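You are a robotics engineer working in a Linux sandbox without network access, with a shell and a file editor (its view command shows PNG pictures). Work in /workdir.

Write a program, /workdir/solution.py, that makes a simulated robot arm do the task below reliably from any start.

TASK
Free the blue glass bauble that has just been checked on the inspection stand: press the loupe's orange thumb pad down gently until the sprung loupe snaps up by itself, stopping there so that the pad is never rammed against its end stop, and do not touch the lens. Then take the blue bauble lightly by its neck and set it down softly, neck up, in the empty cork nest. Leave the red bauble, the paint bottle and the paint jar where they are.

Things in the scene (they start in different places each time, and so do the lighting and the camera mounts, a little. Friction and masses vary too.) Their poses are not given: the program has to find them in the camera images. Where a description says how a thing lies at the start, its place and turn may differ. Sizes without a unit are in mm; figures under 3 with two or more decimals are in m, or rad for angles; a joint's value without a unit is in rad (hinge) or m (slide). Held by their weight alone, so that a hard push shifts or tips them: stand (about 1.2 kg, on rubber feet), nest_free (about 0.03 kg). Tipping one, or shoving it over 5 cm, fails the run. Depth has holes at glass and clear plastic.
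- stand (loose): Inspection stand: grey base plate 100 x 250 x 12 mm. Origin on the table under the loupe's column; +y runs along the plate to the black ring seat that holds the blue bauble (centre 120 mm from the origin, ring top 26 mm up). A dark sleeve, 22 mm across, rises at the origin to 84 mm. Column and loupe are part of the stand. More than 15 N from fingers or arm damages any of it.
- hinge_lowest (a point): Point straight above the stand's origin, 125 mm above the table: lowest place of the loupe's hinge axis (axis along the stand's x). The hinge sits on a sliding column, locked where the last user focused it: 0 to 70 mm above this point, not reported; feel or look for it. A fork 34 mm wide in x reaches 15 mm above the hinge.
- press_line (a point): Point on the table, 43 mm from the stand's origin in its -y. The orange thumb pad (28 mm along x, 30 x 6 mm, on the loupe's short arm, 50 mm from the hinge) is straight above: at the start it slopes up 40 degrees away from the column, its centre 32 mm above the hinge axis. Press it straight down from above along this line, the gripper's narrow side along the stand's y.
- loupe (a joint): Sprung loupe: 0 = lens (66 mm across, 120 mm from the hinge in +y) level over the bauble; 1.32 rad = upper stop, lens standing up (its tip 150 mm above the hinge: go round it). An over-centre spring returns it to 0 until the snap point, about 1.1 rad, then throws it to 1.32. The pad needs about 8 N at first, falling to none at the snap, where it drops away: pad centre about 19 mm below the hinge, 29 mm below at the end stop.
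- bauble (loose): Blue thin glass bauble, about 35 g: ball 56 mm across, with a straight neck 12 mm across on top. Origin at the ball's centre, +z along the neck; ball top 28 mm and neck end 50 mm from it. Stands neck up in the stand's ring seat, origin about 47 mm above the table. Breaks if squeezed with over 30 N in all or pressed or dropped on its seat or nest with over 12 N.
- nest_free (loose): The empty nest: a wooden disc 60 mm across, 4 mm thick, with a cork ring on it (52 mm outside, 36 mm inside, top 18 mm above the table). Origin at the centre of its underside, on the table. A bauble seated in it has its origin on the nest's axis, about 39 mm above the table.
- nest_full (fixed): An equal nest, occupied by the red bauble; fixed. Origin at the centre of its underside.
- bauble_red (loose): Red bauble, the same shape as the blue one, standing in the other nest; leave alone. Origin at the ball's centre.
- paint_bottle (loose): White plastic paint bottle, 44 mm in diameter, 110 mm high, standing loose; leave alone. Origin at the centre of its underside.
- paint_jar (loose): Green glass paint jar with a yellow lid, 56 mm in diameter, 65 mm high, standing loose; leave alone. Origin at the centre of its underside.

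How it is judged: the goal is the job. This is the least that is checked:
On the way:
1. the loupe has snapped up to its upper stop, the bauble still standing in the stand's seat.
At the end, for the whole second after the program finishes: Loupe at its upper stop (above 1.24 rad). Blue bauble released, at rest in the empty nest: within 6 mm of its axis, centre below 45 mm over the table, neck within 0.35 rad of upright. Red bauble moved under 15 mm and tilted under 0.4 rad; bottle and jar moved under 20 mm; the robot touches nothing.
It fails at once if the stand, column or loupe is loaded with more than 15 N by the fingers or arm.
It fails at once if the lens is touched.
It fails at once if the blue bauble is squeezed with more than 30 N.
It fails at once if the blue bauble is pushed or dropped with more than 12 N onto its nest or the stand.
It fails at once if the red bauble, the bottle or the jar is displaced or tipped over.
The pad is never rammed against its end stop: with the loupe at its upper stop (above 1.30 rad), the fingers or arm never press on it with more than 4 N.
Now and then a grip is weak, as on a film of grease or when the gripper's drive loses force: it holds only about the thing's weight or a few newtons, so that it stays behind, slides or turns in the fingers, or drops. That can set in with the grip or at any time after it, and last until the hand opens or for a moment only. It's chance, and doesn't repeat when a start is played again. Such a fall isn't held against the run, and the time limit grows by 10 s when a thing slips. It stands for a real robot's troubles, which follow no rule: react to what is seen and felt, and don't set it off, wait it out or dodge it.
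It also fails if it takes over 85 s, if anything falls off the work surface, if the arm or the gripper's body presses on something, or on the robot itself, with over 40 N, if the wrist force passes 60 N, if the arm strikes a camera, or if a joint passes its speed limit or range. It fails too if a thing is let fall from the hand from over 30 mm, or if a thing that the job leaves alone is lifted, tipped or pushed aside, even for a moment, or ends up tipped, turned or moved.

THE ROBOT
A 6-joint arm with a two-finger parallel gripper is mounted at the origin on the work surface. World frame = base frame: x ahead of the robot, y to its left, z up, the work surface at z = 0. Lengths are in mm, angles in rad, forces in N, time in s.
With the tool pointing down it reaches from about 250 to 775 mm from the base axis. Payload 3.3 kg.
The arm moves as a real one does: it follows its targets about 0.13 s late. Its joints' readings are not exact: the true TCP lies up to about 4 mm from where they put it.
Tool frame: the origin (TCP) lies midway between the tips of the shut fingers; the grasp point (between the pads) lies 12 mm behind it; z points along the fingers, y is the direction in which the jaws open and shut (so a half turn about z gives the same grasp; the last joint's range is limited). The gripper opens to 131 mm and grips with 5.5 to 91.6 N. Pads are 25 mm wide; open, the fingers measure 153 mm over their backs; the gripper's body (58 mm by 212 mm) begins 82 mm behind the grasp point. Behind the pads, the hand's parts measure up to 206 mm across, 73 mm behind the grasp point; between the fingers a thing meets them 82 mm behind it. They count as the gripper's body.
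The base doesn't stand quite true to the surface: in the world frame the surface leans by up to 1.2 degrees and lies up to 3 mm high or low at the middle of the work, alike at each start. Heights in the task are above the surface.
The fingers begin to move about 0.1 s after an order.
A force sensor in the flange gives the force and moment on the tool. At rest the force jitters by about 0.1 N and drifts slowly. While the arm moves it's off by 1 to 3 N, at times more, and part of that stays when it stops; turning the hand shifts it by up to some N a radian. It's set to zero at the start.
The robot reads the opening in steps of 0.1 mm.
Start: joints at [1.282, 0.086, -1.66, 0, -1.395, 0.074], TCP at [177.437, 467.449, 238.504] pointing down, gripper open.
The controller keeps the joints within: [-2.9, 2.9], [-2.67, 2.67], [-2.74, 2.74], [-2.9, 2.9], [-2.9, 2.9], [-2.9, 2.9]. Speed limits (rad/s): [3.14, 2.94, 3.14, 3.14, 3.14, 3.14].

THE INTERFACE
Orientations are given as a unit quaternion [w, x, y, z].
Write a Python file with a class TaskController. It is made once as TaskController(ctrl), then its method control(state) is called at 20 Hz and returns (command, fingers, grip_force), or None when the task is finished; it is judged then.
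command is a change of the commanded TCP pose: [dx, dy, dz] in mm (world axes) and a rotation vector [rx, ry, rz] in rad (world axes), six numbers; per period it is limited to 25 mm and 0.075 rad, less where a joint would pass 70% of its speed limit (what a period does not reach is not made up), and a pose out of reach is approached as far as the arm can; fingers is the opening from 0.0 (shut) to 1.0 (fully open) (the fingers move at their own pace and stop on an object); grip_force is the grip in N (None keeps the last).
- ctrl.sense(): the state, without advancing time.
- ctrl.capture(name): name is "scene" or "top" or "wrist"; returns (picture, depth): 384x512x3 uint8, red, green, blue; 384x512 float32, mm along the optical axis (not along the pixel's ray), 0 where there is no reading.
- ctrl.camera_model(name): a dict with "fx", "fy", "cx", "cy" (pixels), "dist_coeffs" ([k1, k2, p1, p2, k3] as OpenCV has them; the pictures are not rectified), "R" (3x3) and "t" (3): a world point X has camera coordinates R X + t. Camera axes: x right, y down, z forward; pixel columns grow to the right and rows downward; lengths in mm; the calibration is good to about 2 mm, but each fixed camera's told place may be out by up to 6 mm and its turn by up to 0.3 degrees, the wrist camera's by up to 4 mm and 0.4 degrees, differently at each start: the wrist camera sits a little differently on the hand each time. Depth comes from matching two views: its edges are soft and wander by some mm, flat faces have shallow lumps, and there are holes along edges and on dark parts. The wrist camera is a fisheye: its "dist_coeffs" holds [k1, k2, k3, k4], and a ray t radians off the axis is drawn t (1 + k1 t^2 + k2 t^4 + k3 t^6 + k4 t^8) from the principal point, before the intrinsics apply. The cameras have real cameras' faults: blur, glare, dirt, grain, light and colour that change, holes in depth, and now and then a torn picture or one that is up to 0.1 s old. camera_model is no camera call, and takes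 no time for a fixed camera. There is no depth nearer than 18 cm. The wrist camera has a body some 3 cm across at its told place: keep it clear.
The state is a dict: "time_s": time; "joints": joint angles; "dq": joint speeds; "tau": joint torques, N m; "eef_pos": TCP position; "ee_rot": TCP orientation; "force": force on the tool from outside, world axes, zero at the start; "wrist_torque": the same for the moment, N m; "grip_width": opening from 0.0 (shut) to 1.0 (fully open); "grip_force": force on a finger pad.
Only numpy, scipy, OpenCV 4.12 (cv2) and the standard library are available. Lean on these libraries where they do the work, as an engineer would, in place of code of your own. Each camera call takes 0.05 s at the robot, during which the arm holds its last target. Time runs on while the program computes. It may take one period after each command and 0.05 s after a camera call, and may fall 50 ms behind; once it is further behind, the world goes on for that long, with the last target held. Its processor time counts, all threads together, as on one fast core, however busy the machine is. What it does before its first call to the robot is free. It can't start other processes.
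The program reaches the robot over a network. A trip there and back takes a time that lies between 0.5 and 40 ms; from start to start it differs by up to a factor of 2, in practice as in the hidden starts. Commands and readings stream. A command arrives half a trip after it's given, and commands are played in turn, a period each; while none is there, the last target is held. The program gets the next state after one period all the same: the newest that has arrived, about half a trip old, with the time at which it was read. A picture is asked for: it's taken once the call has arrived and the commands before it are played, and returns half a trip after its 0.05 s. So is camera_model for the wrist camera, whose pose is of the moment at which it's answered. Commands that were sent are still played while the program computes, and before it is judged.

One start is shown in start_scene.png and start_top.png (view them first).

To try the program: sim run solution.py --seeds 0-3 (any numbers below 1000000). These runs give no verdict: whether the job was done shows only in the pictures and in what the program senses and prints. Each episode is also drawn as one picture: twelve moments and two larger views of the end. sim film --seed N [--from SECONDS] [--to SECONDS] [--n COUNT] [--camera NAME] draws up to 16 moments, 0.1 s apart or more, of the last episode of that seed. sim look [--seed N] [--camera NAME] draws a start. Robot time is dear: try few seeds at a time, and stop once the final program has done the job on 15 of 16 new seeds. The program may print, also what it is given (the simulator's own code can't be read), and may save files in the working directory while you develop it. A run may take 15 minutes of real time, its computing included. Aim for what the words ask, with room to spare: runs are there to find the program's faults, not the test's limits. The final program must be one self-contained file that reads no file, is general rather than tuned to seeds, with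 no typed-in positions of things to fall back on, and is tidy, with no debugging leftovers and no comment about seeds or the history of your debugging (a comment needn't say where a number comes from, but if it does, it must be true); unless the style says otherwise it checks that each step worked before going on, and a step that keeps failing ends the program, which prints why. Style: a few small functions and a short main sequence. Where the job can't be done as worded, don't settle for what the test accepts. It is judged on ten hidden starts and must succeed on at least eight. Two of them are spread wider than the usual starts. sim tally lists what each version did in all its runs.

View /workdir/start_scene.png

View /workdir/start_top.png

```bash
cd /workdir; ls -la; sim --help; nproc; python3 -c "import matplotlib; print(matplotlib.__version__)"
```

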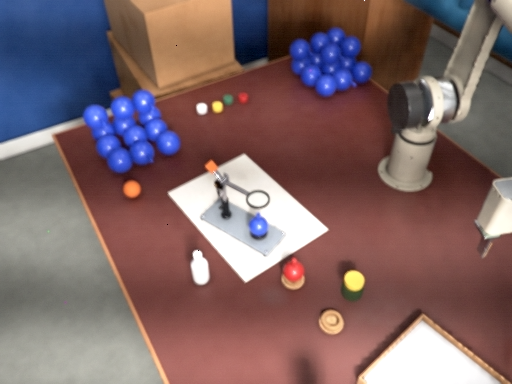

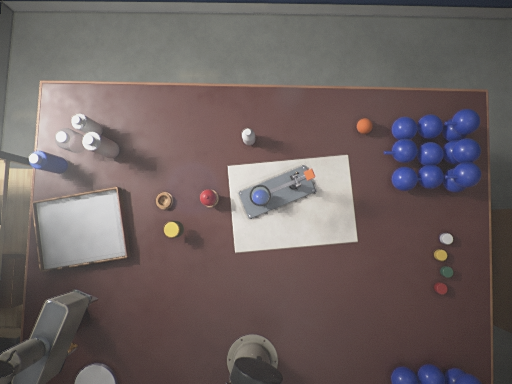

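```text
total 512
drwxr-xr-x  3 agent agent   4096 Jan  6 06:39 .
drwxr-xr-x 23 root  root    4096 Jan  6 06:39 ..
drwxr-xr-x  2 agent agent   4096 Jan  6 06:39 pics
-rw-r--r--  1 agent agent 260686 Jan  1  1970 start_scene.png
-rw-r--r--  1 agent agent 247774 Jan  1  1970 start_top.png
usage: sim [-h] {run,look,film,tally} ...

positional arguments:
  {run,look,film,tally}

options:
  -h, --help            show this help message and exit
4
Traceback (most recent call last):
  File "<string>", line 1, in <module>
    import matplotlib; print(matplotlib.__version__)
    ^^^^^^^^^^^^^^^^^
ModuleNotFoundError: No module named 'matplotlib'
```

```bash
cd /workdir; sim run --help; sim look --help; sim film --help; sim tally --help; ls pics; python3 -c "import numpy, scipy, cv2, sys; print(numpy.__version__, scipy.__version__, cv2.__version__, sys.version)"
```

```text
usage: sim run [-h] [--seeds SEEDS] [--film] program

positional arguments:
  program

options:
  -h, --help     show this help message and exit
  --seeds SEEDS
  --film
usage: sim look [-h] [--seed SEED] [--camera CAMERA]

options:
  -h, --help       show this help message and exit
  --seed SEED
  --camera CAMERA
usage: sim film [-h] [--seed SEED] [--from START] [--to STOP] [--n N]
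                [--camera CAMERA]

options:
  -h, --help       show this help message and exit
  --seed SEED
  --from START
  --to STOP
  --n N
  --camera CAMERA
usage: sim tally [-h] [program]

positional arguments:
  program

options:
  -h, --help  show this help message and exit
2.3.5 1.16.1 4.12.0 3.13.15 (main, Aug  5 2026, 12:25:43) [GCC 15.3.0]
```

```bash
cd /workdir; mkdir -p data; cat > grab.py <<'E'
import numpy as np, pickle, time, os
class TaskController:
    def __init__(s, ctrl):
        s.c=ctrl
    def control(s, st):
        out={'st':st}
        for n in ['scene','top','wrist']:
            out[n]=[s.c.capture(n) for _ in range(3)]
            out[n+'_m']=s.c.camera_model(n)
        k=len([f for f in os.listdir('/workdir/data') if f.startswith('g')])
        fn='/workdir/data/g%d_%d.pkl'%(k,int(abs(out['top_m']['t'][0])*1000))
        pickle.dump(out,open(fn,'wb'))
        print(fn); print(st); 
        for n in ['scene','top','wrist']: print(n,out[n+'_m'])
        return None
E
sim run grab.py --seeds 0-0; ls data pics
```

```text
seed 0: ran (1.78 s)
  peaks (forces smoothed over 0.04 s; joint_speed as a share of its limit): {'wrist_N': 0.03, 'joint_speed': 0.0}
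  printed:
    /workdir/data/g0_34611.pkl
    {'time_s': 0.0, 'joints': array([ 1.28198896e+00,  8.64887635e-02, -1.66076113e+00,  1.20912526e-04,
           -1.39519519e+00,  7.39597478e-02]), 'dq': array([ 7.52538331e-04, -3.72181584e-04, -1.12452826e-03, -8.75852339e-04,
           -2.18445086e-03, -1.66261618e-05]), 'tau': array([-1.97544871e-01, -2.86563637e+01,  1.90274609e+01, -9.93733165e-01,
           -3.71976719e-02,  1.72663334e-03]), 'eef_pos': array([177.34141852, 467.25372158, 238.09012814]), 'ee_rot': array([ 2.20972897e-04,  8.23068090e-01,  5.67942545e-01, -3.69291283e-04]), 'force': array([0., 0., 0.]), 'wrist_torque': array([-7.9998681e-05, -1.1256070e-03,  6.8089138e-04]), 'grip_force': 0.0, 'grip_width': 1.0002744320780608}
    scene {'fx': 488.0, 'fy': 488.0, 'cx': 255.58, 'cy': 200.78, 'dist_coeffs': array([0.0198, 0.    , 0.    , 0.    , 0.    ]), 'R': array([[-0.87439474,  0.48488494,  0.01790038],
           [ 0.35287094,  0.66078893, -0.66245006],
           [-0.33304043, -0.57292633, -0.74889218]]), 't': array([ 495.93034884,  -92.41944595, 1608.89542032])}
    top {'fx': 368.848, 'fy': 368.73066666666665, 'cx': 257.58, 'cy': 191.2493333333333, 'dist_coeffs': array([ 7.630e-03, -4.988e-02, -9.000e-05, -4.700e-04,  3.309e-02]), 'R': array([[ 0.01105376, -0.99988568, -0.01031657],
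           [-0.99716193, -0.01025409, -0.07458507],
           [ 0.07447076,  0.01111173, -0.99716129]]), 't': array([ -34.61151222,  569.71786991, 1244.46874039])}
    wrist {'fx': 173.67466666666667, 'fy': 154.57066666666665, 'cx': 257.36133333333333, 'cy': 194.4226666666667, 'dist_coeffs': array([-0.01477, -0.03108,  0.00975, -0.00104]), 'R': array([[ 9.34830291e-01, -3.55094156e-01, -6.83453995e-04],
           [-3.43241929e-01, -9.04117590e-01,  2.54472712e-01],
           [-9.09796958e-02, -2.37654210e-01, -9.67079713e-01]]), 't': array([ -9.28700024, 450.45612371, 553.9082281 ])}
1 run
data:
g0_34611.pkl

pics:
```

```bash
cd /workdir; sed -i '/print(fn); print(st); /s/.*/        print(fn)/; /print(n,out/d' grab.py; for s in 1 2 3 4 5 6 7; do sim run grab.py --seeds $s; done; ls data pics
cat > show.py <<'E'
import pickle,glob,cv2,numpy as np
fs=sorted(glob.glob('data/g*.pkl'))
for cam in ['top','scene','wrist']:
    ims=[pickle.load(open(f,'rb'))[cam][0][0][:,:,::-1] for f in fs]
    cv2.imwrite(f'pics/all_{cam}.png',np.vstack([np.hstack(ims[i:i+3]+[ims[0]*0]*(3-len(ims[i:i+3]))) for i in range(0,len(ims),3)]))
E
python3 show.py
```

```text
seed 1: ran (1.78 s)
  peaks (forces smoothed over 0.04 s; joint_speed as a share of its limit): {'wrist_N': 0.03, 'joint_speed': 0.0}
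  printed:
    /workdir/data/g1_48388.pkl
1 run
seed 2: ran (1.79 s)
  peaks (forces smoothed over 0.04 s; joint_speed as a share of its limit): {'wrist_N': 0.03, 'joint_speed': 0.0}
  printed:
    /workdir/data/g2_390.pkl
1 run
seed 3: ran (1.78 s)
  peaks (forces smoothed over 0.04 s; joint_speed as a share of its limit): {'wrist_N': 0.03, 'joint_speed': 0.0}
  printed:
    /workdir/data/g3_42128.pkl
1 run
seed 4: ran (1.78 s)
  peaks (forces smoothed over 0.04 s; joint_speed as a share of its limit): {'wrist_N': 0.03, 'joint_speed': 0.0}
  printed:
    /workdir/data/g4_22432.pkl
1 run
seed 5: ran (1.79 s)
  peaks (forces smoothed over 0.04 s; joint_speed as a share of its limit): {'wrist_N': 0.03, 'joint_speed': 0.0}
  printed:
    /workdir/data/g5_35106.pkl
1 run
seed 6: ran (1.77 s)
  peaks (forces smoothed over 0.04 s; joint_speed as a share of its limit): {'wrist_N': 0.03, 'joint_speed': 0.0}
  printed:
    /workdir/data/g6_50484.pkl
1 run
seed 7: ran (1.78 s)
  peaks (forces smoothed over 0.04 s; joint_speed as a share of its limit): {'wrist_N': 0.03, 'joint_speed': 0.0}
  printed:
    /workdir/data/g7_26223.pkl
1 run
data:
g0_34611.pkl
g1_48388.pkl
g2_390.pkl
g3_42128.pkl
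g4_22432.pkl
g5_35106.pkl
g6_50484.pkl
g7_26223.pkl

pics:
```

View /workdir/pics/all_top.png

View /workdir/pics/all_scene.png

View /workdir/pics/all_wrist.png

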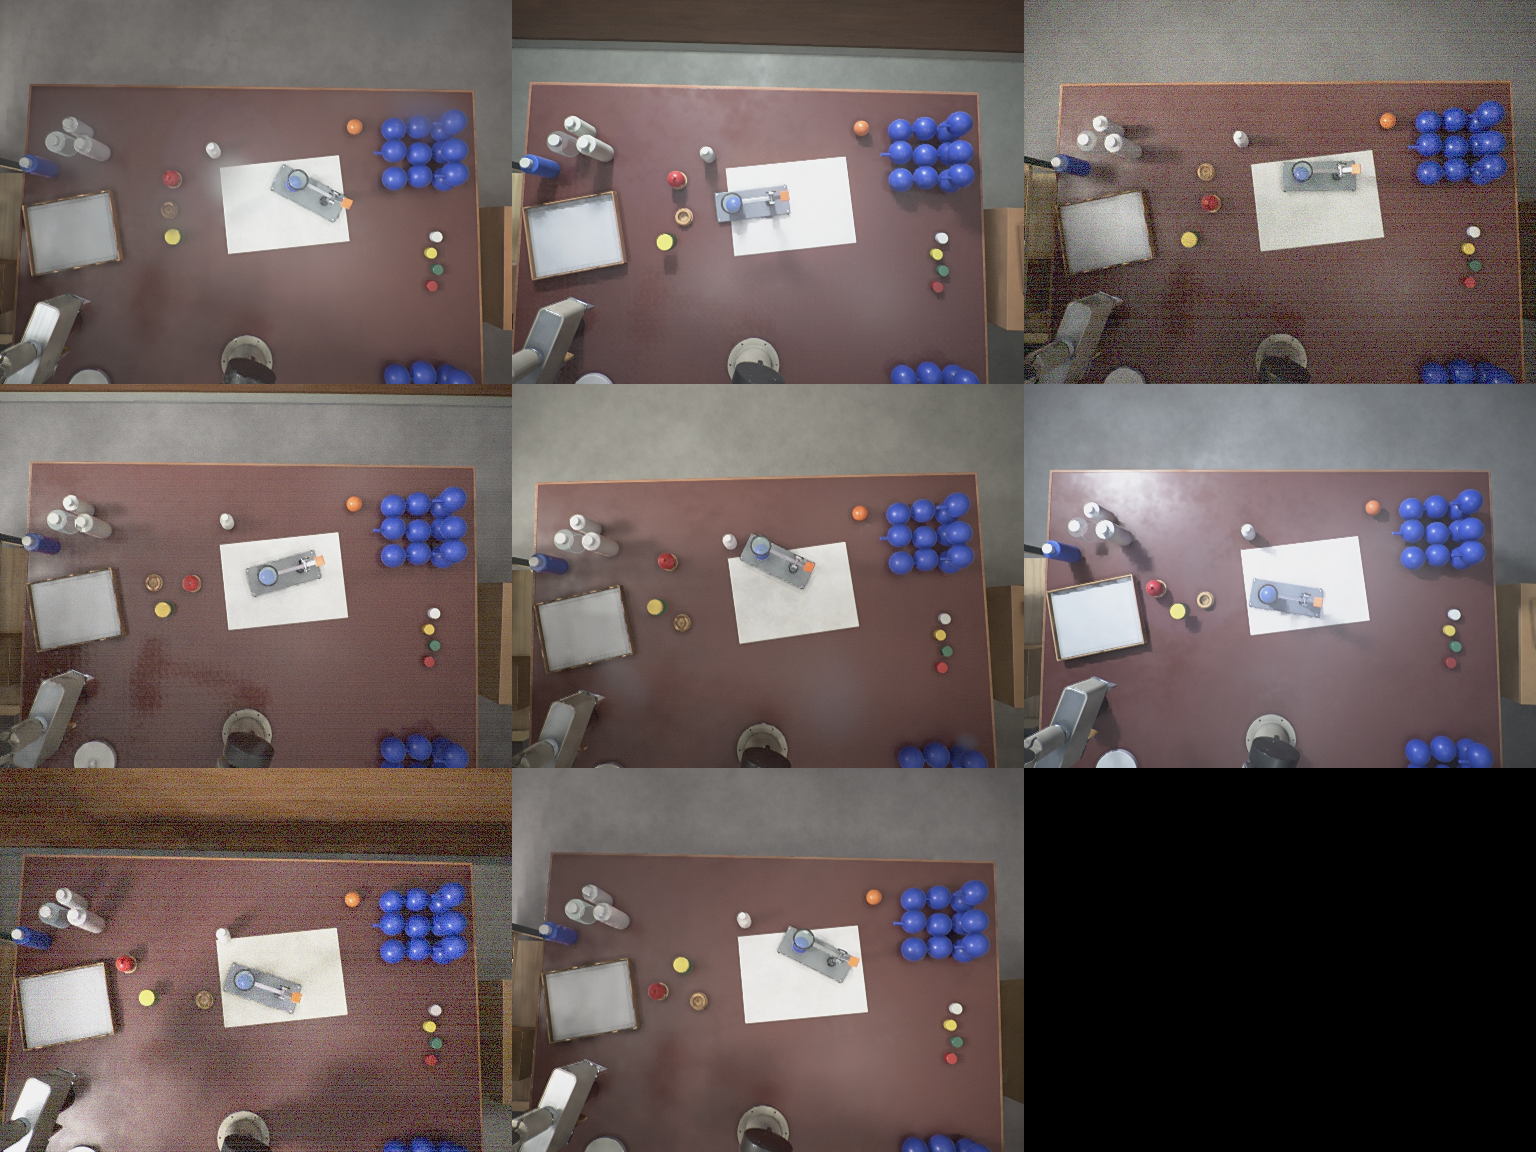

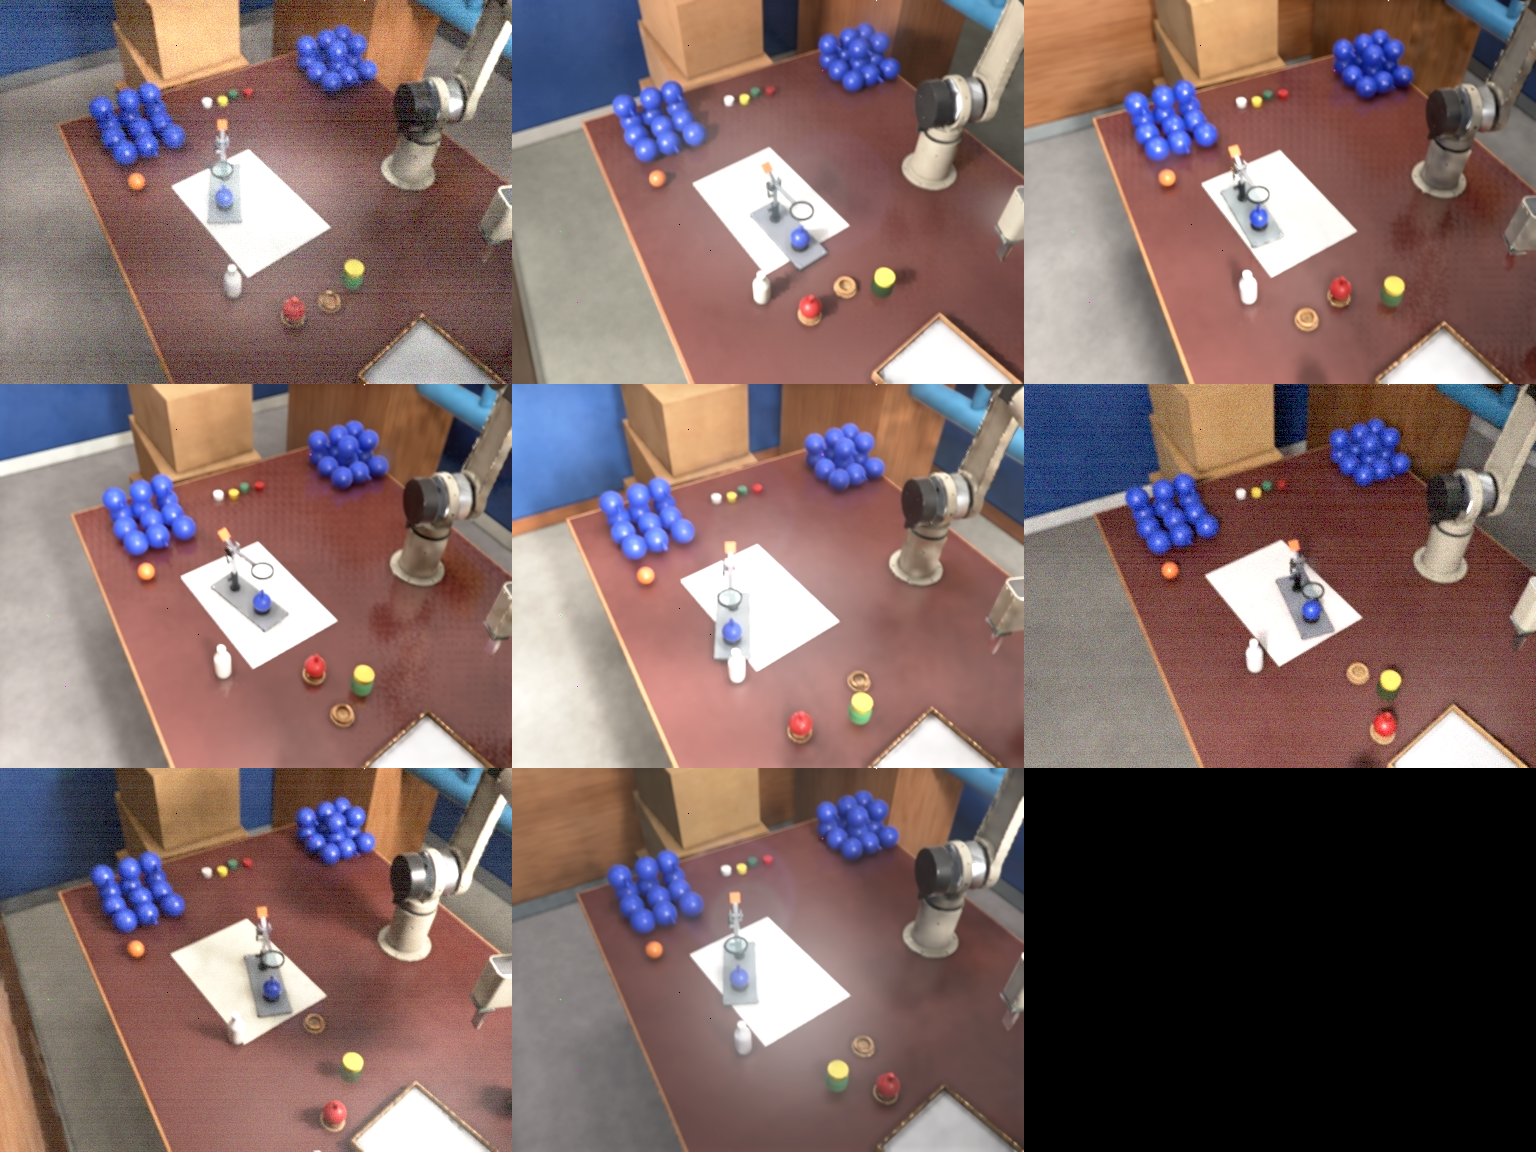

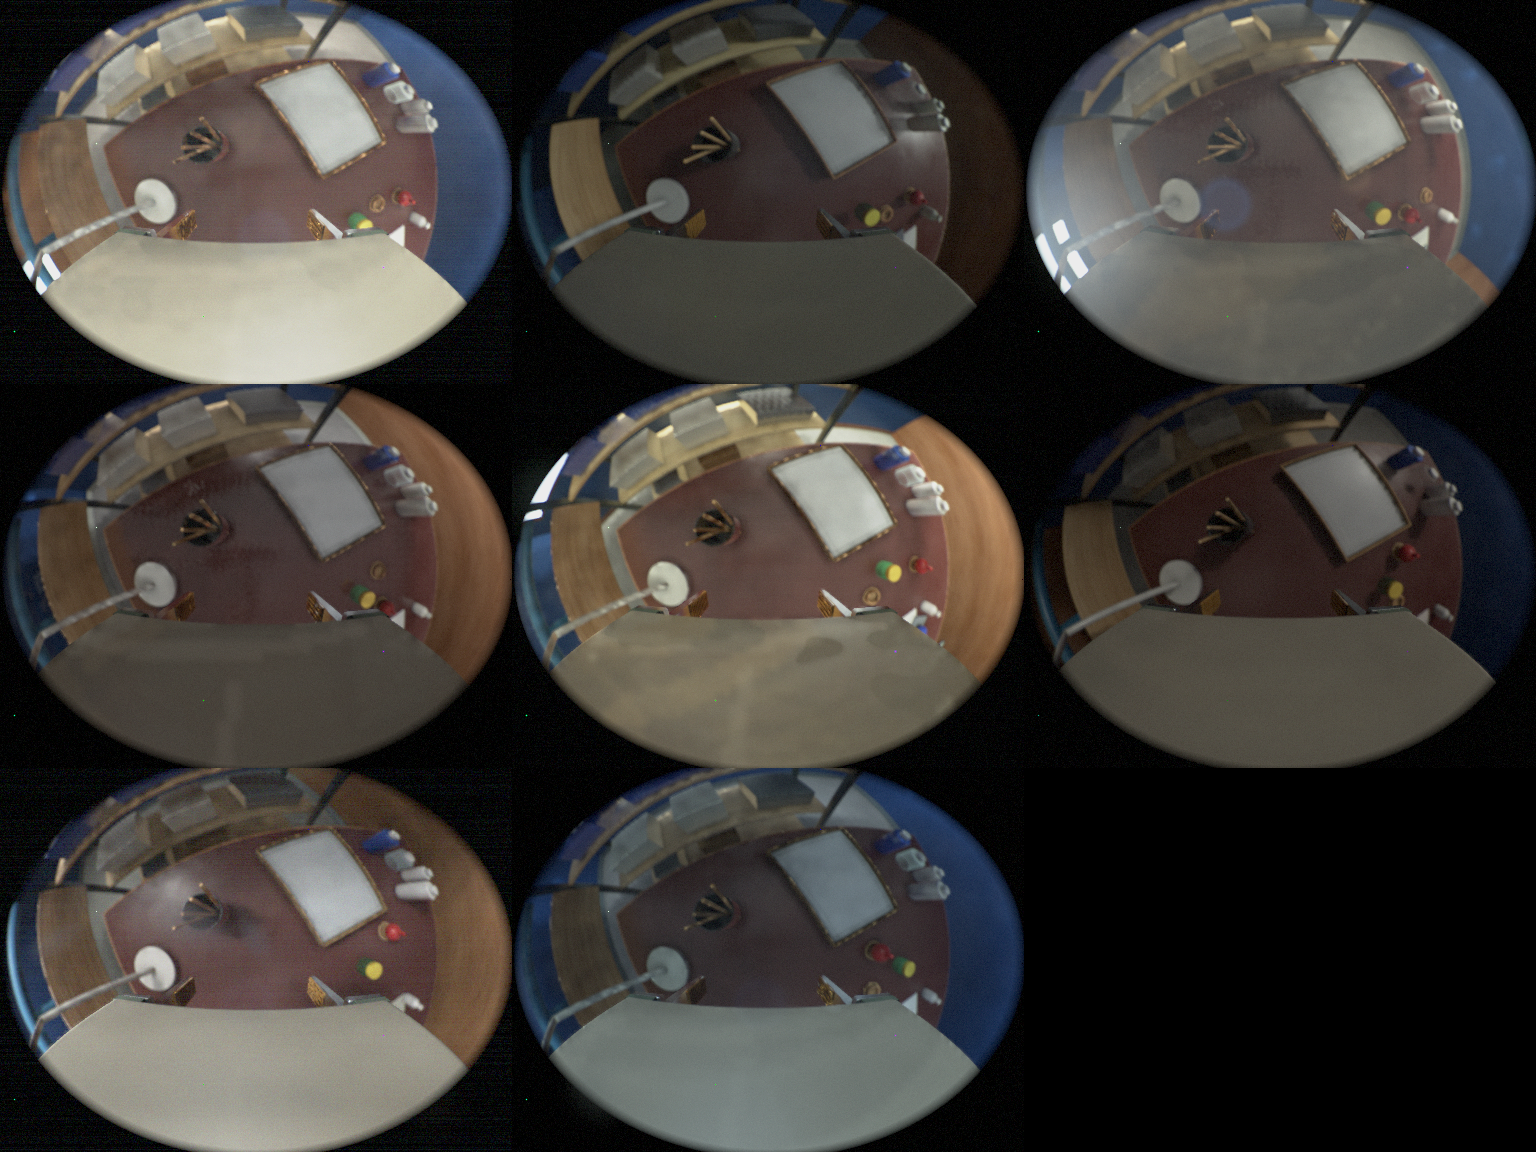

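```bash
cd /workdir; cat > geo.py <<'E'
import pickle,glob,cv2,numpy as np
from scipy.spatial.transform import Rotation as Rot
np.set_printoptions(precision=2,suppress=True,linewidth=150)
def rays(m,fish):
    u,v=np.meshgrid(np.arange(512.),np.arange(384.))
    p=np.stack([u,v],-1).reshape(-1,1,2)
    K=np.array([[m['fx'],0,m['cx']],[0,m['fy'],m['cy']],[0,0,1]])
    n=(cv2.fisheye.undistortPoints(p,K,m['dist_coeffs']) if fish else cv2.undistortPoints(p,K,m['dist_coeffs'])).reshape(384,512,2)
    return np.dstack([n,np.ones((384,512))])
def cloud(m,d,fish=False):
    return (rays(m,fish)*d[...,None]-m['t'])@m['R']
if __name__=='__main__':
  fs=sorted(glob.glob('data/g*.pkl'))
  rows=[]
  for f in fs:
    g=pickle.load(open(f,'rb'))
    m=g['wrist_m']; st=g['st']; R=Rot.from_quat(st['ee_rot'],scalar_first=True).as_matrix()
    C=-m['R'].T@m['t']
    print('wrist in tool',R.T@(C-st['eef_pos']),(R.T@m['R'].T).ravel())
    row=[]
    for cam in ['top','scene','wrist']:
        m=g[cam+'_m']; d=g[cam][0][1]; P=cloud(m,d,cam=='wrist')
        ok=(d>0)&(abs(P[...,2])<25)&(P[...,0]>150)&(P[...,0]<750)&(abs(P[...,1])<500)
        A=np.c_[P[ok][:,0]-500,P[ok][:,1],np.ones(ok.sum())];z=P[ok][:,2];w=np.ones(len(z),bool)
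        for i in range(5):
            c=np.linalg.lstsq(A[w],z[w],rcond=None)[0]; r=z-A@c; w=abs(r)<2.5*r[w].std()
        print(' ',cam,-m['R'].T@m['t'],np.degrees(c[:2]),c[2].round(1),r[w].std().round(2))
        im=cv2.applyColorMap(np.clip((P[...,2]+20)/240*255,0,255).astype(np.uint8),cv2.COLORMAP_TURBO); im[d==0]=0
        row.append(im)
    rows.append(np.hstack(row))
  cv2.imwrite('pics/d.png',np.vstack(rows[:3]))
E
python3 geo.py
```

View /workdir/pics/d.png

```text
wrist in tool [  76.65    9.72 -183.01] [-0.   -0.97 -0.25  1.   -0.   -0.    0.   -0.25  0.97]
  top [ 475.81  -42.59 1283.07] [-0.54  0.52] 5.1 3.53
  scene [1002.08  742.38 1134.79] [-0.42  0.68] 2.6 3.87
  wrist [213.69 535.61 421.04] [-0.73  0.78] -1.8 1.05
wrist in tool [  76.65    9.72 -183.03] [-0.   -0.97 -0.25  1.   -0.   -0.    0.   -0.25  0.97]
  top [ 475.02  -21.75 1265.16] [-0.4  0.8] -11.7 3.52
  scene [ 986.23  763.12 1135.55] [-0.33  0.59] -10.7 3.84
  wrist [213.69 535.61 421.04] [-0.49  0.71] -2.7 1.02
wrist in tool [  76.65    9.73 -183.03] [-0.   -0.97 -0.25  1.   -0.   -0.    0.   -0.25  0.97]
  top [ 472.85  -50.42 1266.15] [-0.34  0.64] 3.6 3.41
  scene [ 974.56  768.67 1129.78] [-0.38  0.71] -5.9 3.99
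  wrist [213.69 535.61 421.03] [-0.22  0.6 ] 2.8 1.02
wrist in tool [  76.65    9.73 -183.04] [-0.   -0.97 -0.25  1.   -0.   -0.    0.   -0.25  0.97]
  top [ 502.02  -54.24 1298.8 ] [-0.49  0.23] -5.6 3.72
  scene [ 991.57  768.45 1130.33] [-0.39  0.53] 1.6 3.82
  wrist [213.69 535.61 421.04] [-0.54  0.78] -2.4 1.01
wrist in tool [  76.65    9.73 -183.03] [-0.   -0.97 -0.25  1.   -0.   -0.    0.   -0.25  0.97]
  top [ 491.9   -51.15 1288.54] [-0.46  0.61] -9.0 3.59
  scene [1015.02  759.16 1124.34] [-0.59  0.45] 3.5 3.85
  wrist [213.69 535.61 421.04] [-0.54  0.76] -5.2 1.04
wrist in tool [  76.65    9.72 -183.02] [-0.   -0.97 -0.25  1.   -0.   -0.    0.   -0.25  0.97]
  top [ 479.11  -42.99 1296.4 ] [-0.4   0.51] -5.1 3.62
  scene [1014.22  763.6  1131.47] [-0.54  0.42] -0.3 3.84
  wrist [213.69 535.61 421.04] [-0.31  0.68] -0.4 1.03
wrist in tool [  76.66    9.71 -183.02] [-0.   -0.97 -0.25  1.    0.   -0.    0.   -0.25  0.97]
  top [ 470.66  -37.78 1263.23] [-0.33  0.39] -3.1 3.45
  scene [1004.17  770.29 1140.  ] [-0.52  0.6 ] 4.1 3.77
  wrist [213.69 535.61 421.04] [-0.51  0.68] 2.3 1.0
wrist in tool [  76.65    9.71 -183.03] [-0.   -0.97 -0.25  1.   -0.   -0.    0.   -0.25  0.97]
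  top [ 459.95  -42.62 1273.56] [-0.18  0.52] -2.3 3.62
  scene [ 977.04  749.06 1110.25] [-0.59  0.59] -5.1 3.73
  wrist [213.69 535.61 421.03] [-0.5   0.39] 3.5 1.02
```

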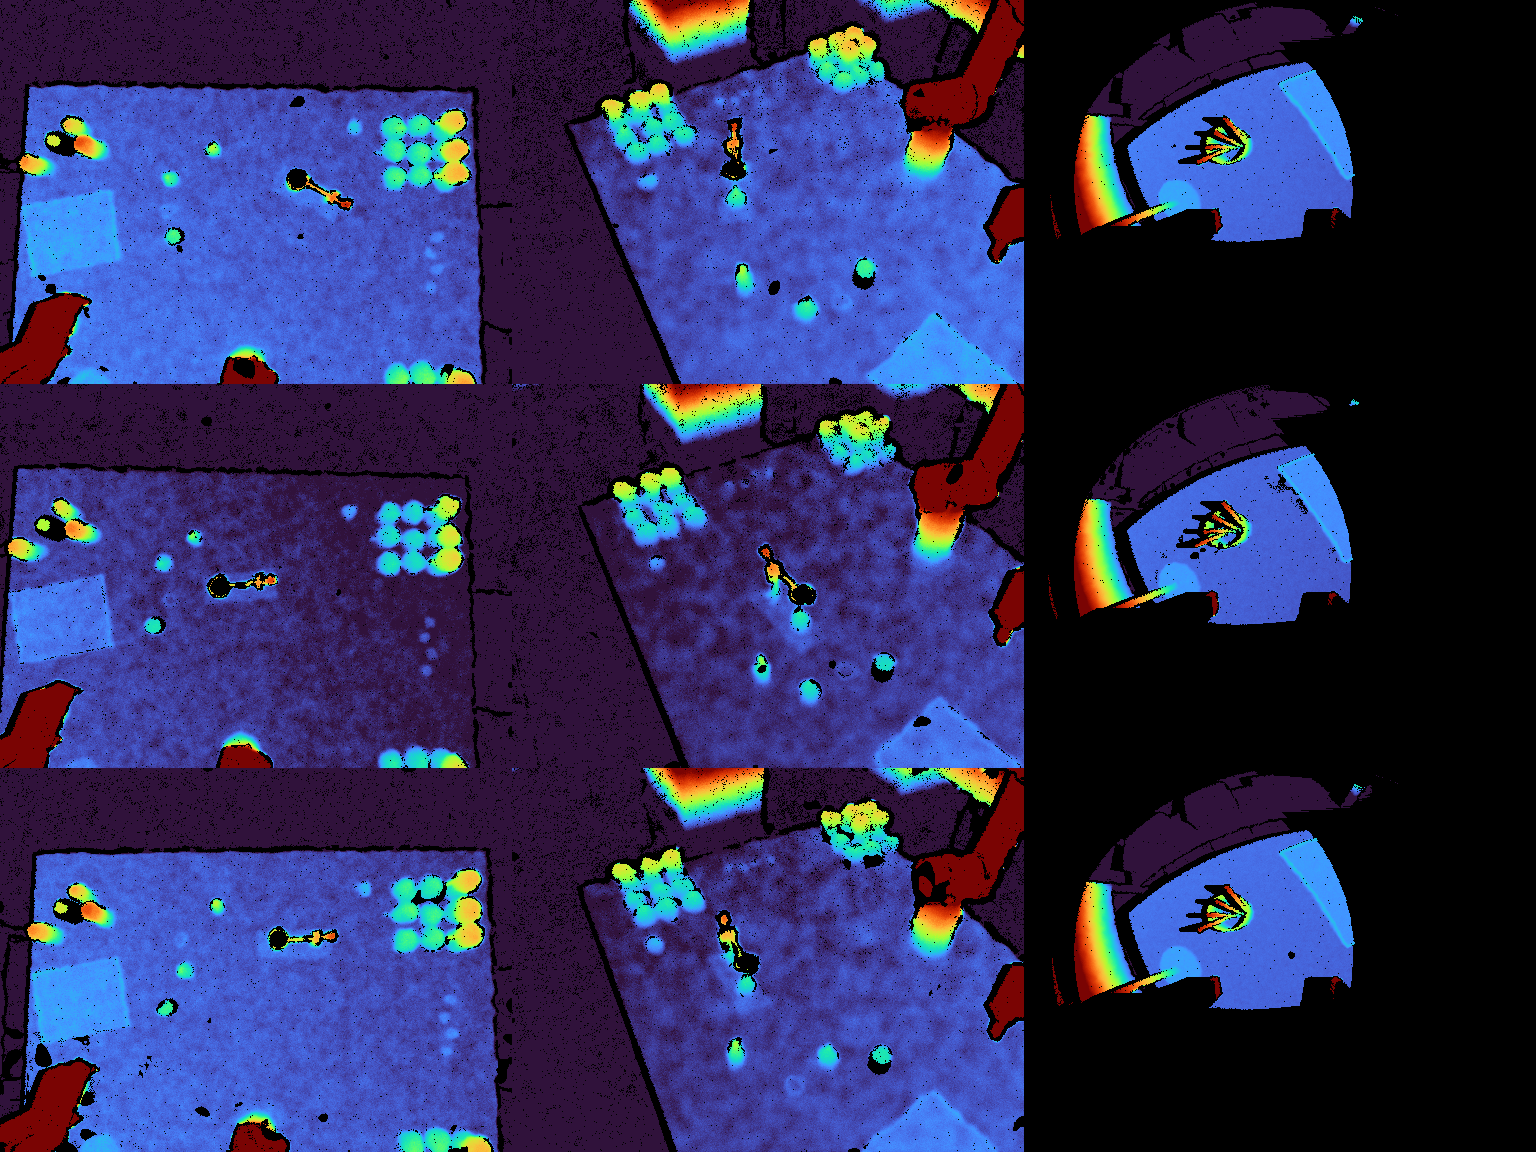

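```bash
cd /workdir; cat > ortho.py <<'E'
from geo import *
def project(m,X,fish=False):
    p=X@m['R'].T+m['t']; K=np.array([[m['fx'],0,m['cx']],[0,m['fy'],m['cy']],[0,0,1]])
    f=cv2.fisheye.projectPoints if fish else cv2.projectPoints
    return f(p.reshape(-1,1,3),np.zeros(3),np.zeros(3),K,m['dist_coeffs'])[0].reshape(X.shape[:-1]+(2,)).astype(np.float32)
if __name__=='__main__':
  fs=sorted(glob.glob('data/g*.pkl'))
  x,y=np.meshgrid(np.arange(800,250,-2.),np.arange(480,-380,-2.),indexing='ij')
  X=np.dstack([x,y,x*0+14])
  rows=[]
  for f in fs:
    g=pickle.load(open(f,'rb')); row=[]
    for cam in ['top','scene']:
        im=np.median([a for a,b in g[cam]],0).astype(np.uint8)
        row.append(cv2.remap(im,project(g[cam+'_m'],X),None,cv2.INTER_CUBIC)[:,:,::-1])
    rows.append(np.hstack(row))
  cv2.imwrite('pics/o.png',np.vstack([np.hstack(rows[i:i+2]) for i in range(0,8,2)]))
E
python3 ortho.py
```

View /workdir/pics/o.png

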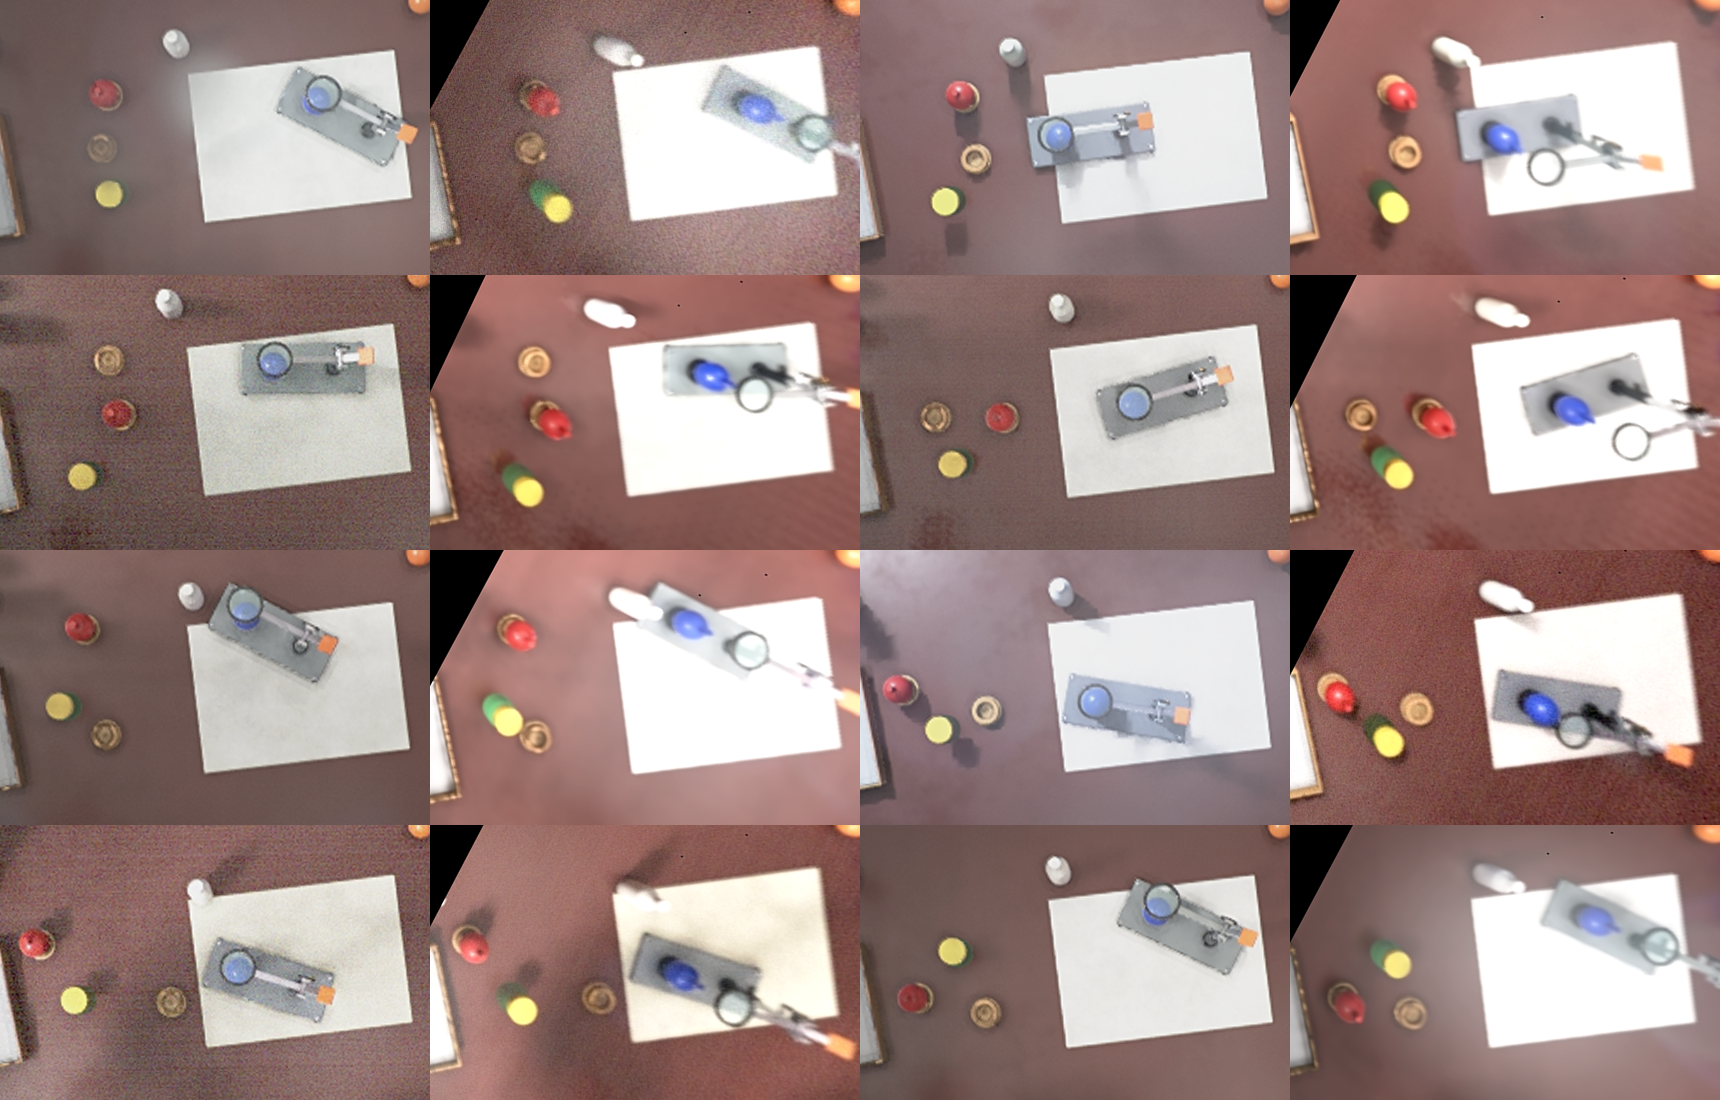

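```bash
cd /workdir; cat > col.py <<'E'
from ortho import *
fs=sorted(glob.glob('data/g*.pkl'))
x,y=np.meshgrid(np.arange(850,150,-3.),np.arange(750,-750,-3.),indexing='ij')
X=np.dstack([x,y,x*0+14]); rows=[]
for f in fs[:8]:
    g=pickle.load(open(f,'rb')); row=[]
    for cam in ['top','scene']:
        im=np.median([a for a,b in g[cam]],0).astype(np.float32)
        im=cv2.GaussianBlur(im,(0,0),1)
        r,gg,b=im.transpose(2,0,1)
        t=(gg-b)/(r+gg+b+30)
        o=cv2.remap(t,project(g[cam+'_m'],X),None,cv2.INTER_LINEAR)
        row.append(cv2.applyColorMap(np.clip((o+.05)/.25*255,0,255).astype(np.uint8),cv2.COLORMAP_TURBO))
    rows.append(np.hstack(row))
cv2.imwrite('pics/o.png',np.vstack([np.hstack(rows[i:i+2]) for i in range(0,8,2)]))
E
python3 col.py
```

View /workdir/pics/o.png

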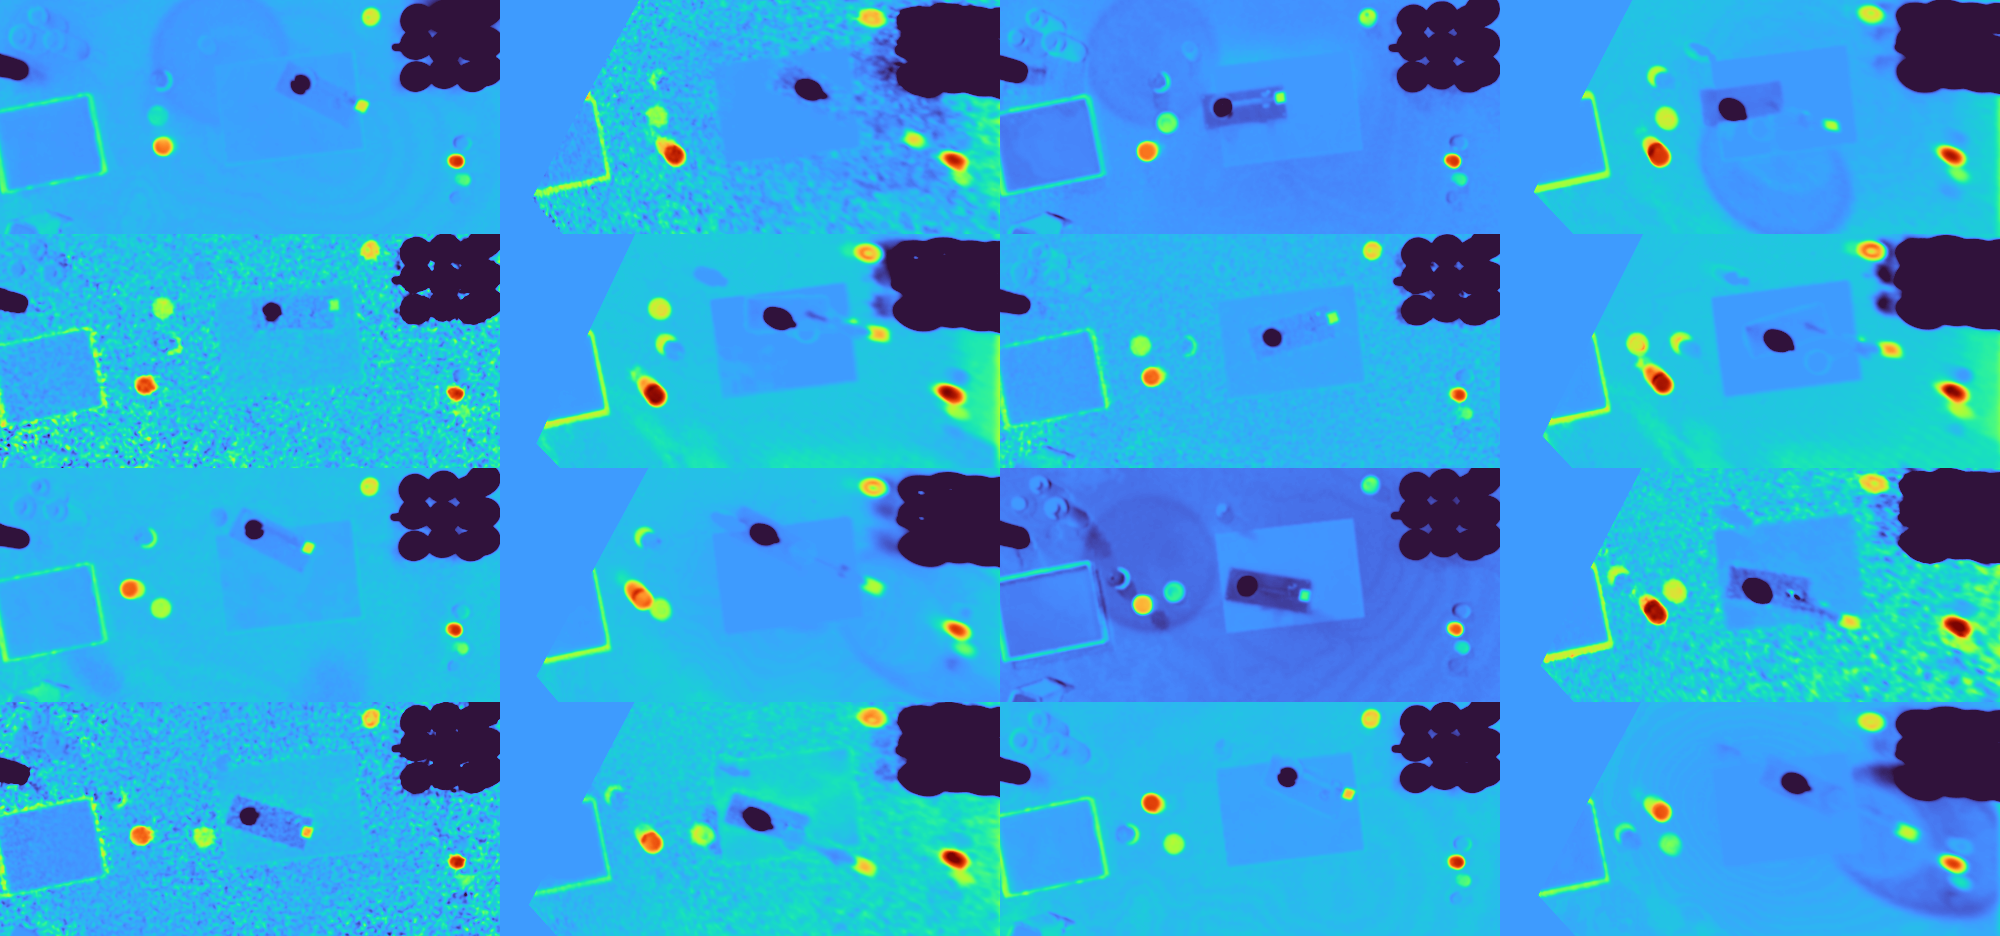

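```bash
cd /workdir; cat > base.py <<'E'
import cv2
import numpy as np
from scipy import ndimage, optimize
from scipy.spatial.transform import Rotation

PERIOD = 0.05
UP = np.array([0.0, 0.0, 1.0])

class Failed(Exception):
    pass

class View:
    def __init__(self, name, model, shots):
        self.fisheye = name == "wrist"
        self.K = np.array([[model["fx"], 0, model["cx"]], [0, model["fy"], model["cy"]], [0, 0, 1]])
        self.dist, self.R = np.asarray(model["dist_coeffs"], float), np.asarray(model["R"])
        self.eye = -self.R.T @ model["t"]
        self.rgb = cv2.GaussianBlur(np.median([s[0] for s in shots], axis=0).astype(np.float32), (0, 0), 0.8)
        self.depth = np.median([s[1] for s in shots], axis=0)

    def rays(self, pixels):
        lens = cv2.fisheye if self.fisheye else cv2
        xy = lens.undistortPoints(np.array(pixels, float).reshape(-1, 1, 2), self.K, self.dist)[:, 0]
        return np.c_[xy, np.ones(len(xy))] @ self.R

    def pixels(self, points):
        lens = cv2.fisheye if self.fisheye else cv2
        local = (np.reshape(points, (-1, 1, 3)) - self.eye) @ self.R.T
        return lens.projectPoints(local, np.zeros(3), np.zeros(3), self.K, self.dist)[0].reshape(np.shape(points)[:-1] + (2,))

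    def points(self, mask):
        v, u = np.nonzero(mask & (self.depth > 0))
        if not len(u): return np.empty((0,3))
        return self.eye + self.rays(np.c_[u, v]) * self.depth[v, u, None]

    def at_height(self, pixels, z):
        rays = self.rays(pixels)
        return self.eye + rays * (z - self.eye[2]) / rays[:, 2:]

    def sample(self, image, points):
        uv = self.pixels(points)
        return ndimage.map_coordinates(image, [uv[..., 1], uv[..., 0]], order=1, mode="nearest")

    def tint(self, a, b):
        return (self.rgb[..., "rgb".index(a)] - self.rgb[..., "rgb".index(b)]) / (self.rgb.sum(2) + 30)

def table(view):
    m=np.zeros(view.depth.shape,bool); m[::4,::4]=True
    p=view.points(m); p=p[(abs(p[:,2])<30)&(p[:,0]>150)&(p[:,0]<800)&(abs(p[:,1])<500)]
    A=np.c_[p[:,:2],np.ones(len(p))]; w=np.ones(len(p),bool)
    for i in range(5):
        c=np.linalg.lstsq(A[w],p[w,2],rcond=None)[0]; r=p[:,2]-A@c; w=abs(r)<2*r[w].std()
    return c
def height(p,c): return p[...,2]-p[...,:2]@c[:2]-c[2]

def coarse(views):
    pts=[]
    for v in views:
        c=table(v); v.c=c
        p=v.points((v.tint('g','b')>.04)&(v.tint('r','g')>.05)); p[:,2]=height(p,c)
        pts.append(p[(p[:,2]>125)&(p[:,2]<260)&(p[:,0]>280)&(np.hypot(p[:,0],p[:,1])<800)&(abs(p[:,1])<450)])
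    n=[len(p) for p in pts]
    p=np.vstack(pts); near=np.linalg.norm(p[:,None]-p,axis=2)<25
    pad=np.median(p[near[near.sum(1).argmax()]],0)
    cands=[]
    for v in views:
        _,_,st,ce=cv2.connectedComponentsWithStats((v.tint('b','g')>.09).astype(np.uint8))
        cands+=list(v.at_height(ce[(st[:,4]>60)&(st[:,4]<700)],50))
    cands=np.array(cands); e=abs(np.linalg.norm((cands-pad)[:,:2],axis=1)-158)
    ball=cands[e.argmin()]
    x,y=np.meshgrid(np.arange(200,800,4.),np.arange(-560,560,4.),indexing='ij'); X=np.dstack([x,y,x*0+10])
    sc=[]
    for v in views:
        t=v.sample(v.tint('g','b'),X)
        sc.append(ndimage.gaussian_filter(t,3)-ndimage.median_filter(t[::2,::2],17).repeat(2,0).repeat(2,1))
    v=views[0]
    p=v.points(np.ones(v.depth.shape,bool)); H=np.zeros(v.depth.shape); H[v.depth>0]=height(p,v.c)
    tall=ndimage.maximum_filter(v.sample(ndimage.median_filter(H,3),X),9)
    s=np.minimum(*sc)*(tall<30)*(np.hypot(x,y)<775)*(ndimage.gaussian_filter(v.sample(v.tint('r','g'),X),3)>0.02)
    pk=np.argwhere((s==ndimage.maximum_filter(s,15))&(s>0.01)); pk=sorted(pk,key=lambda k:-s[tuple(k)])
    return pad,ball,X[tuple(pk[0])],(n,np.sort(e)[:3],[(X[tuple(k)][:2],round(float(s[tuple(k)]),3),int(tall[tuple(k)])) for k in pk[:3]])

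def orientation(yaw, pitch=0):
    return Rotation.from_euler("ZYX", [yaw, pitch, np.pi])

class Arm:
    def __init__(self, ctrl):
        self.ctrl=ctrl; self.state=ctrl.sense(); self.fingers=1.0; self.grip=10.; self.log=[]
    def pose(self):
        return np.r_[self.state["eef_pos"], Rotation.from_quat(self.state["ee_rot"], scalar_first=True).as_euler("ZYX")[:2]]
    def step(self, d=(0,0,0), turn=(0,0,0)):
        self.log.append((self.state,np.r_[d,turn]))
        self.state = yield np.r_[d, turn], self.fingers, self.grip
    def wait(self, s):
        for _ in range(round(s/PERIOD)): yield from self.step()
    def move(self, pos, yaw=None, pitch=0, speed=350):
        a=self.pose(); b=np.r_[pos,a[3] if yaw is None else yaw,pitch]
        T=max(0.4,np.pi/2*np.linalg.norm((b-a)[:3])/speed,np.pi/2*np.linalg.norm((b-a)[3:])/1.3)
        path=a+np.outer((1-np.cos(np.linspace(0,np.pi,int(T/PERIOD)+2)))/2,b-a)
        for p,q in zip(path,path[1:]):
            yield from self.step((q-p)[:3],(orientation(*q[3:])*orientation(*p[3:]).inv()).as_rotvec())
        yield from self.wait(0.4)
E
cat > tc.py <<'E'
from base import *
import pickle,glob,time
np.set_printoptions(precision=1,suppress=True,linewidth=200)
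for f in sorted(glob.glob('data/g*.pkl')):
    g=pickle.load(open(f,'rb')); t=time.time()
    print(coarse([View(c,g[c+'_m'],g[c]) for c in ['top','scene']]),round(time.time()-t,2))
E
python3 tc.py
```

```text
(array([ 523.7, -293.3,  186.1]), array([ 595.8, -147.2,   50. ]), array([504., 276.,  10.]), ([58, 35], array([  4.9, 851.2, 871.3]), [(array([504., 276.]), 0.023, 12), (array([348., 432.]), 0.021, 26), (array([428., 452.]), 0.02, 27)])) 0.31
(array([550.1, -86.5, 190.6]), array([537.1,  78.2,  50. ]), array([480., 248.,  10.]), ([47, 41], array([  7.2,  11.1, 644.3]), [(array([480., 248.]), 0.057, 11), (array([556., 492.]), 0.024, 26), (array([416., 268.]), 0.02, 27)])) 0.32
(array([ 625.4, -224.4,  169.7]), array([610.8, -55.2,  50. ]), array([632., 264.,  10.]), ([10, 18], array([  11.8,  767.5, 1069.2]), [(array([632., 264.]), 0.054, 14), (array([552., 480.]), 0.026, 27), (array([296., 556.]), 0.025, 16)])) 0.31
(array([ 587.5, -217.4,  204.3]), array([545.6, -55.5,  50. ]), array([516., 332.,  10.]), ([54, 38], array([   9.3,  754.5, 1077.5]), [(array([516., 332.]), 0.054, 14), (array([424., 252.]), 0.026, 21), (array([540., 472.]), 0.022, 26)])) 0.33
(array([ 593.6, -154.4,  212.1]), array([664.1, -13.3,  50. ]), array([428., 268.,  10.]), ([44, 2], array([   0.2,  694.4, 1175.5]), [(array([428., 268.]), 0.058, 12), (array([488., 316.]), 0.028, 3), (array([548., 476.]), 0.016, 23)])) 0.32
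(array([ 472.5, -157.1,  154.2]), array([500.3,   5.1,  50. ]), array([476., 228.,  10.]), ([31, 44], array([  6.5,   8.8, 721. ]), [(array([476., 228.]), 0.053, 13), (array([400., 324.]), 0.015, 11), (array([568., 492.]), 0.014, 23)])) 0.36
(array([ 465.2, -154.1,  197.9]), array([515.9,   4.8,  50. ]), array([448., 152.,  10.]), ([64, 68], array([  8.8, 716.6]), [(array([448., 152.]), 0.052, 12), (array([452., 288.]), 0.035, 3), (array([556., 488.]), 0.022, 27)])) 0.32
(array([ 552.5, -257.2,  210.3]), array([ 620. , -103.6,   50. ]), array([420., 240.,  10.]), ([55, 57], array([   9.8,  805.3, 1300. ]), [(array([420., 240.]), 0.049, 12), (array([544., 252.]), 0.025, 4), (array([552., 476.]), 0.019, 22)])) 0.27
```

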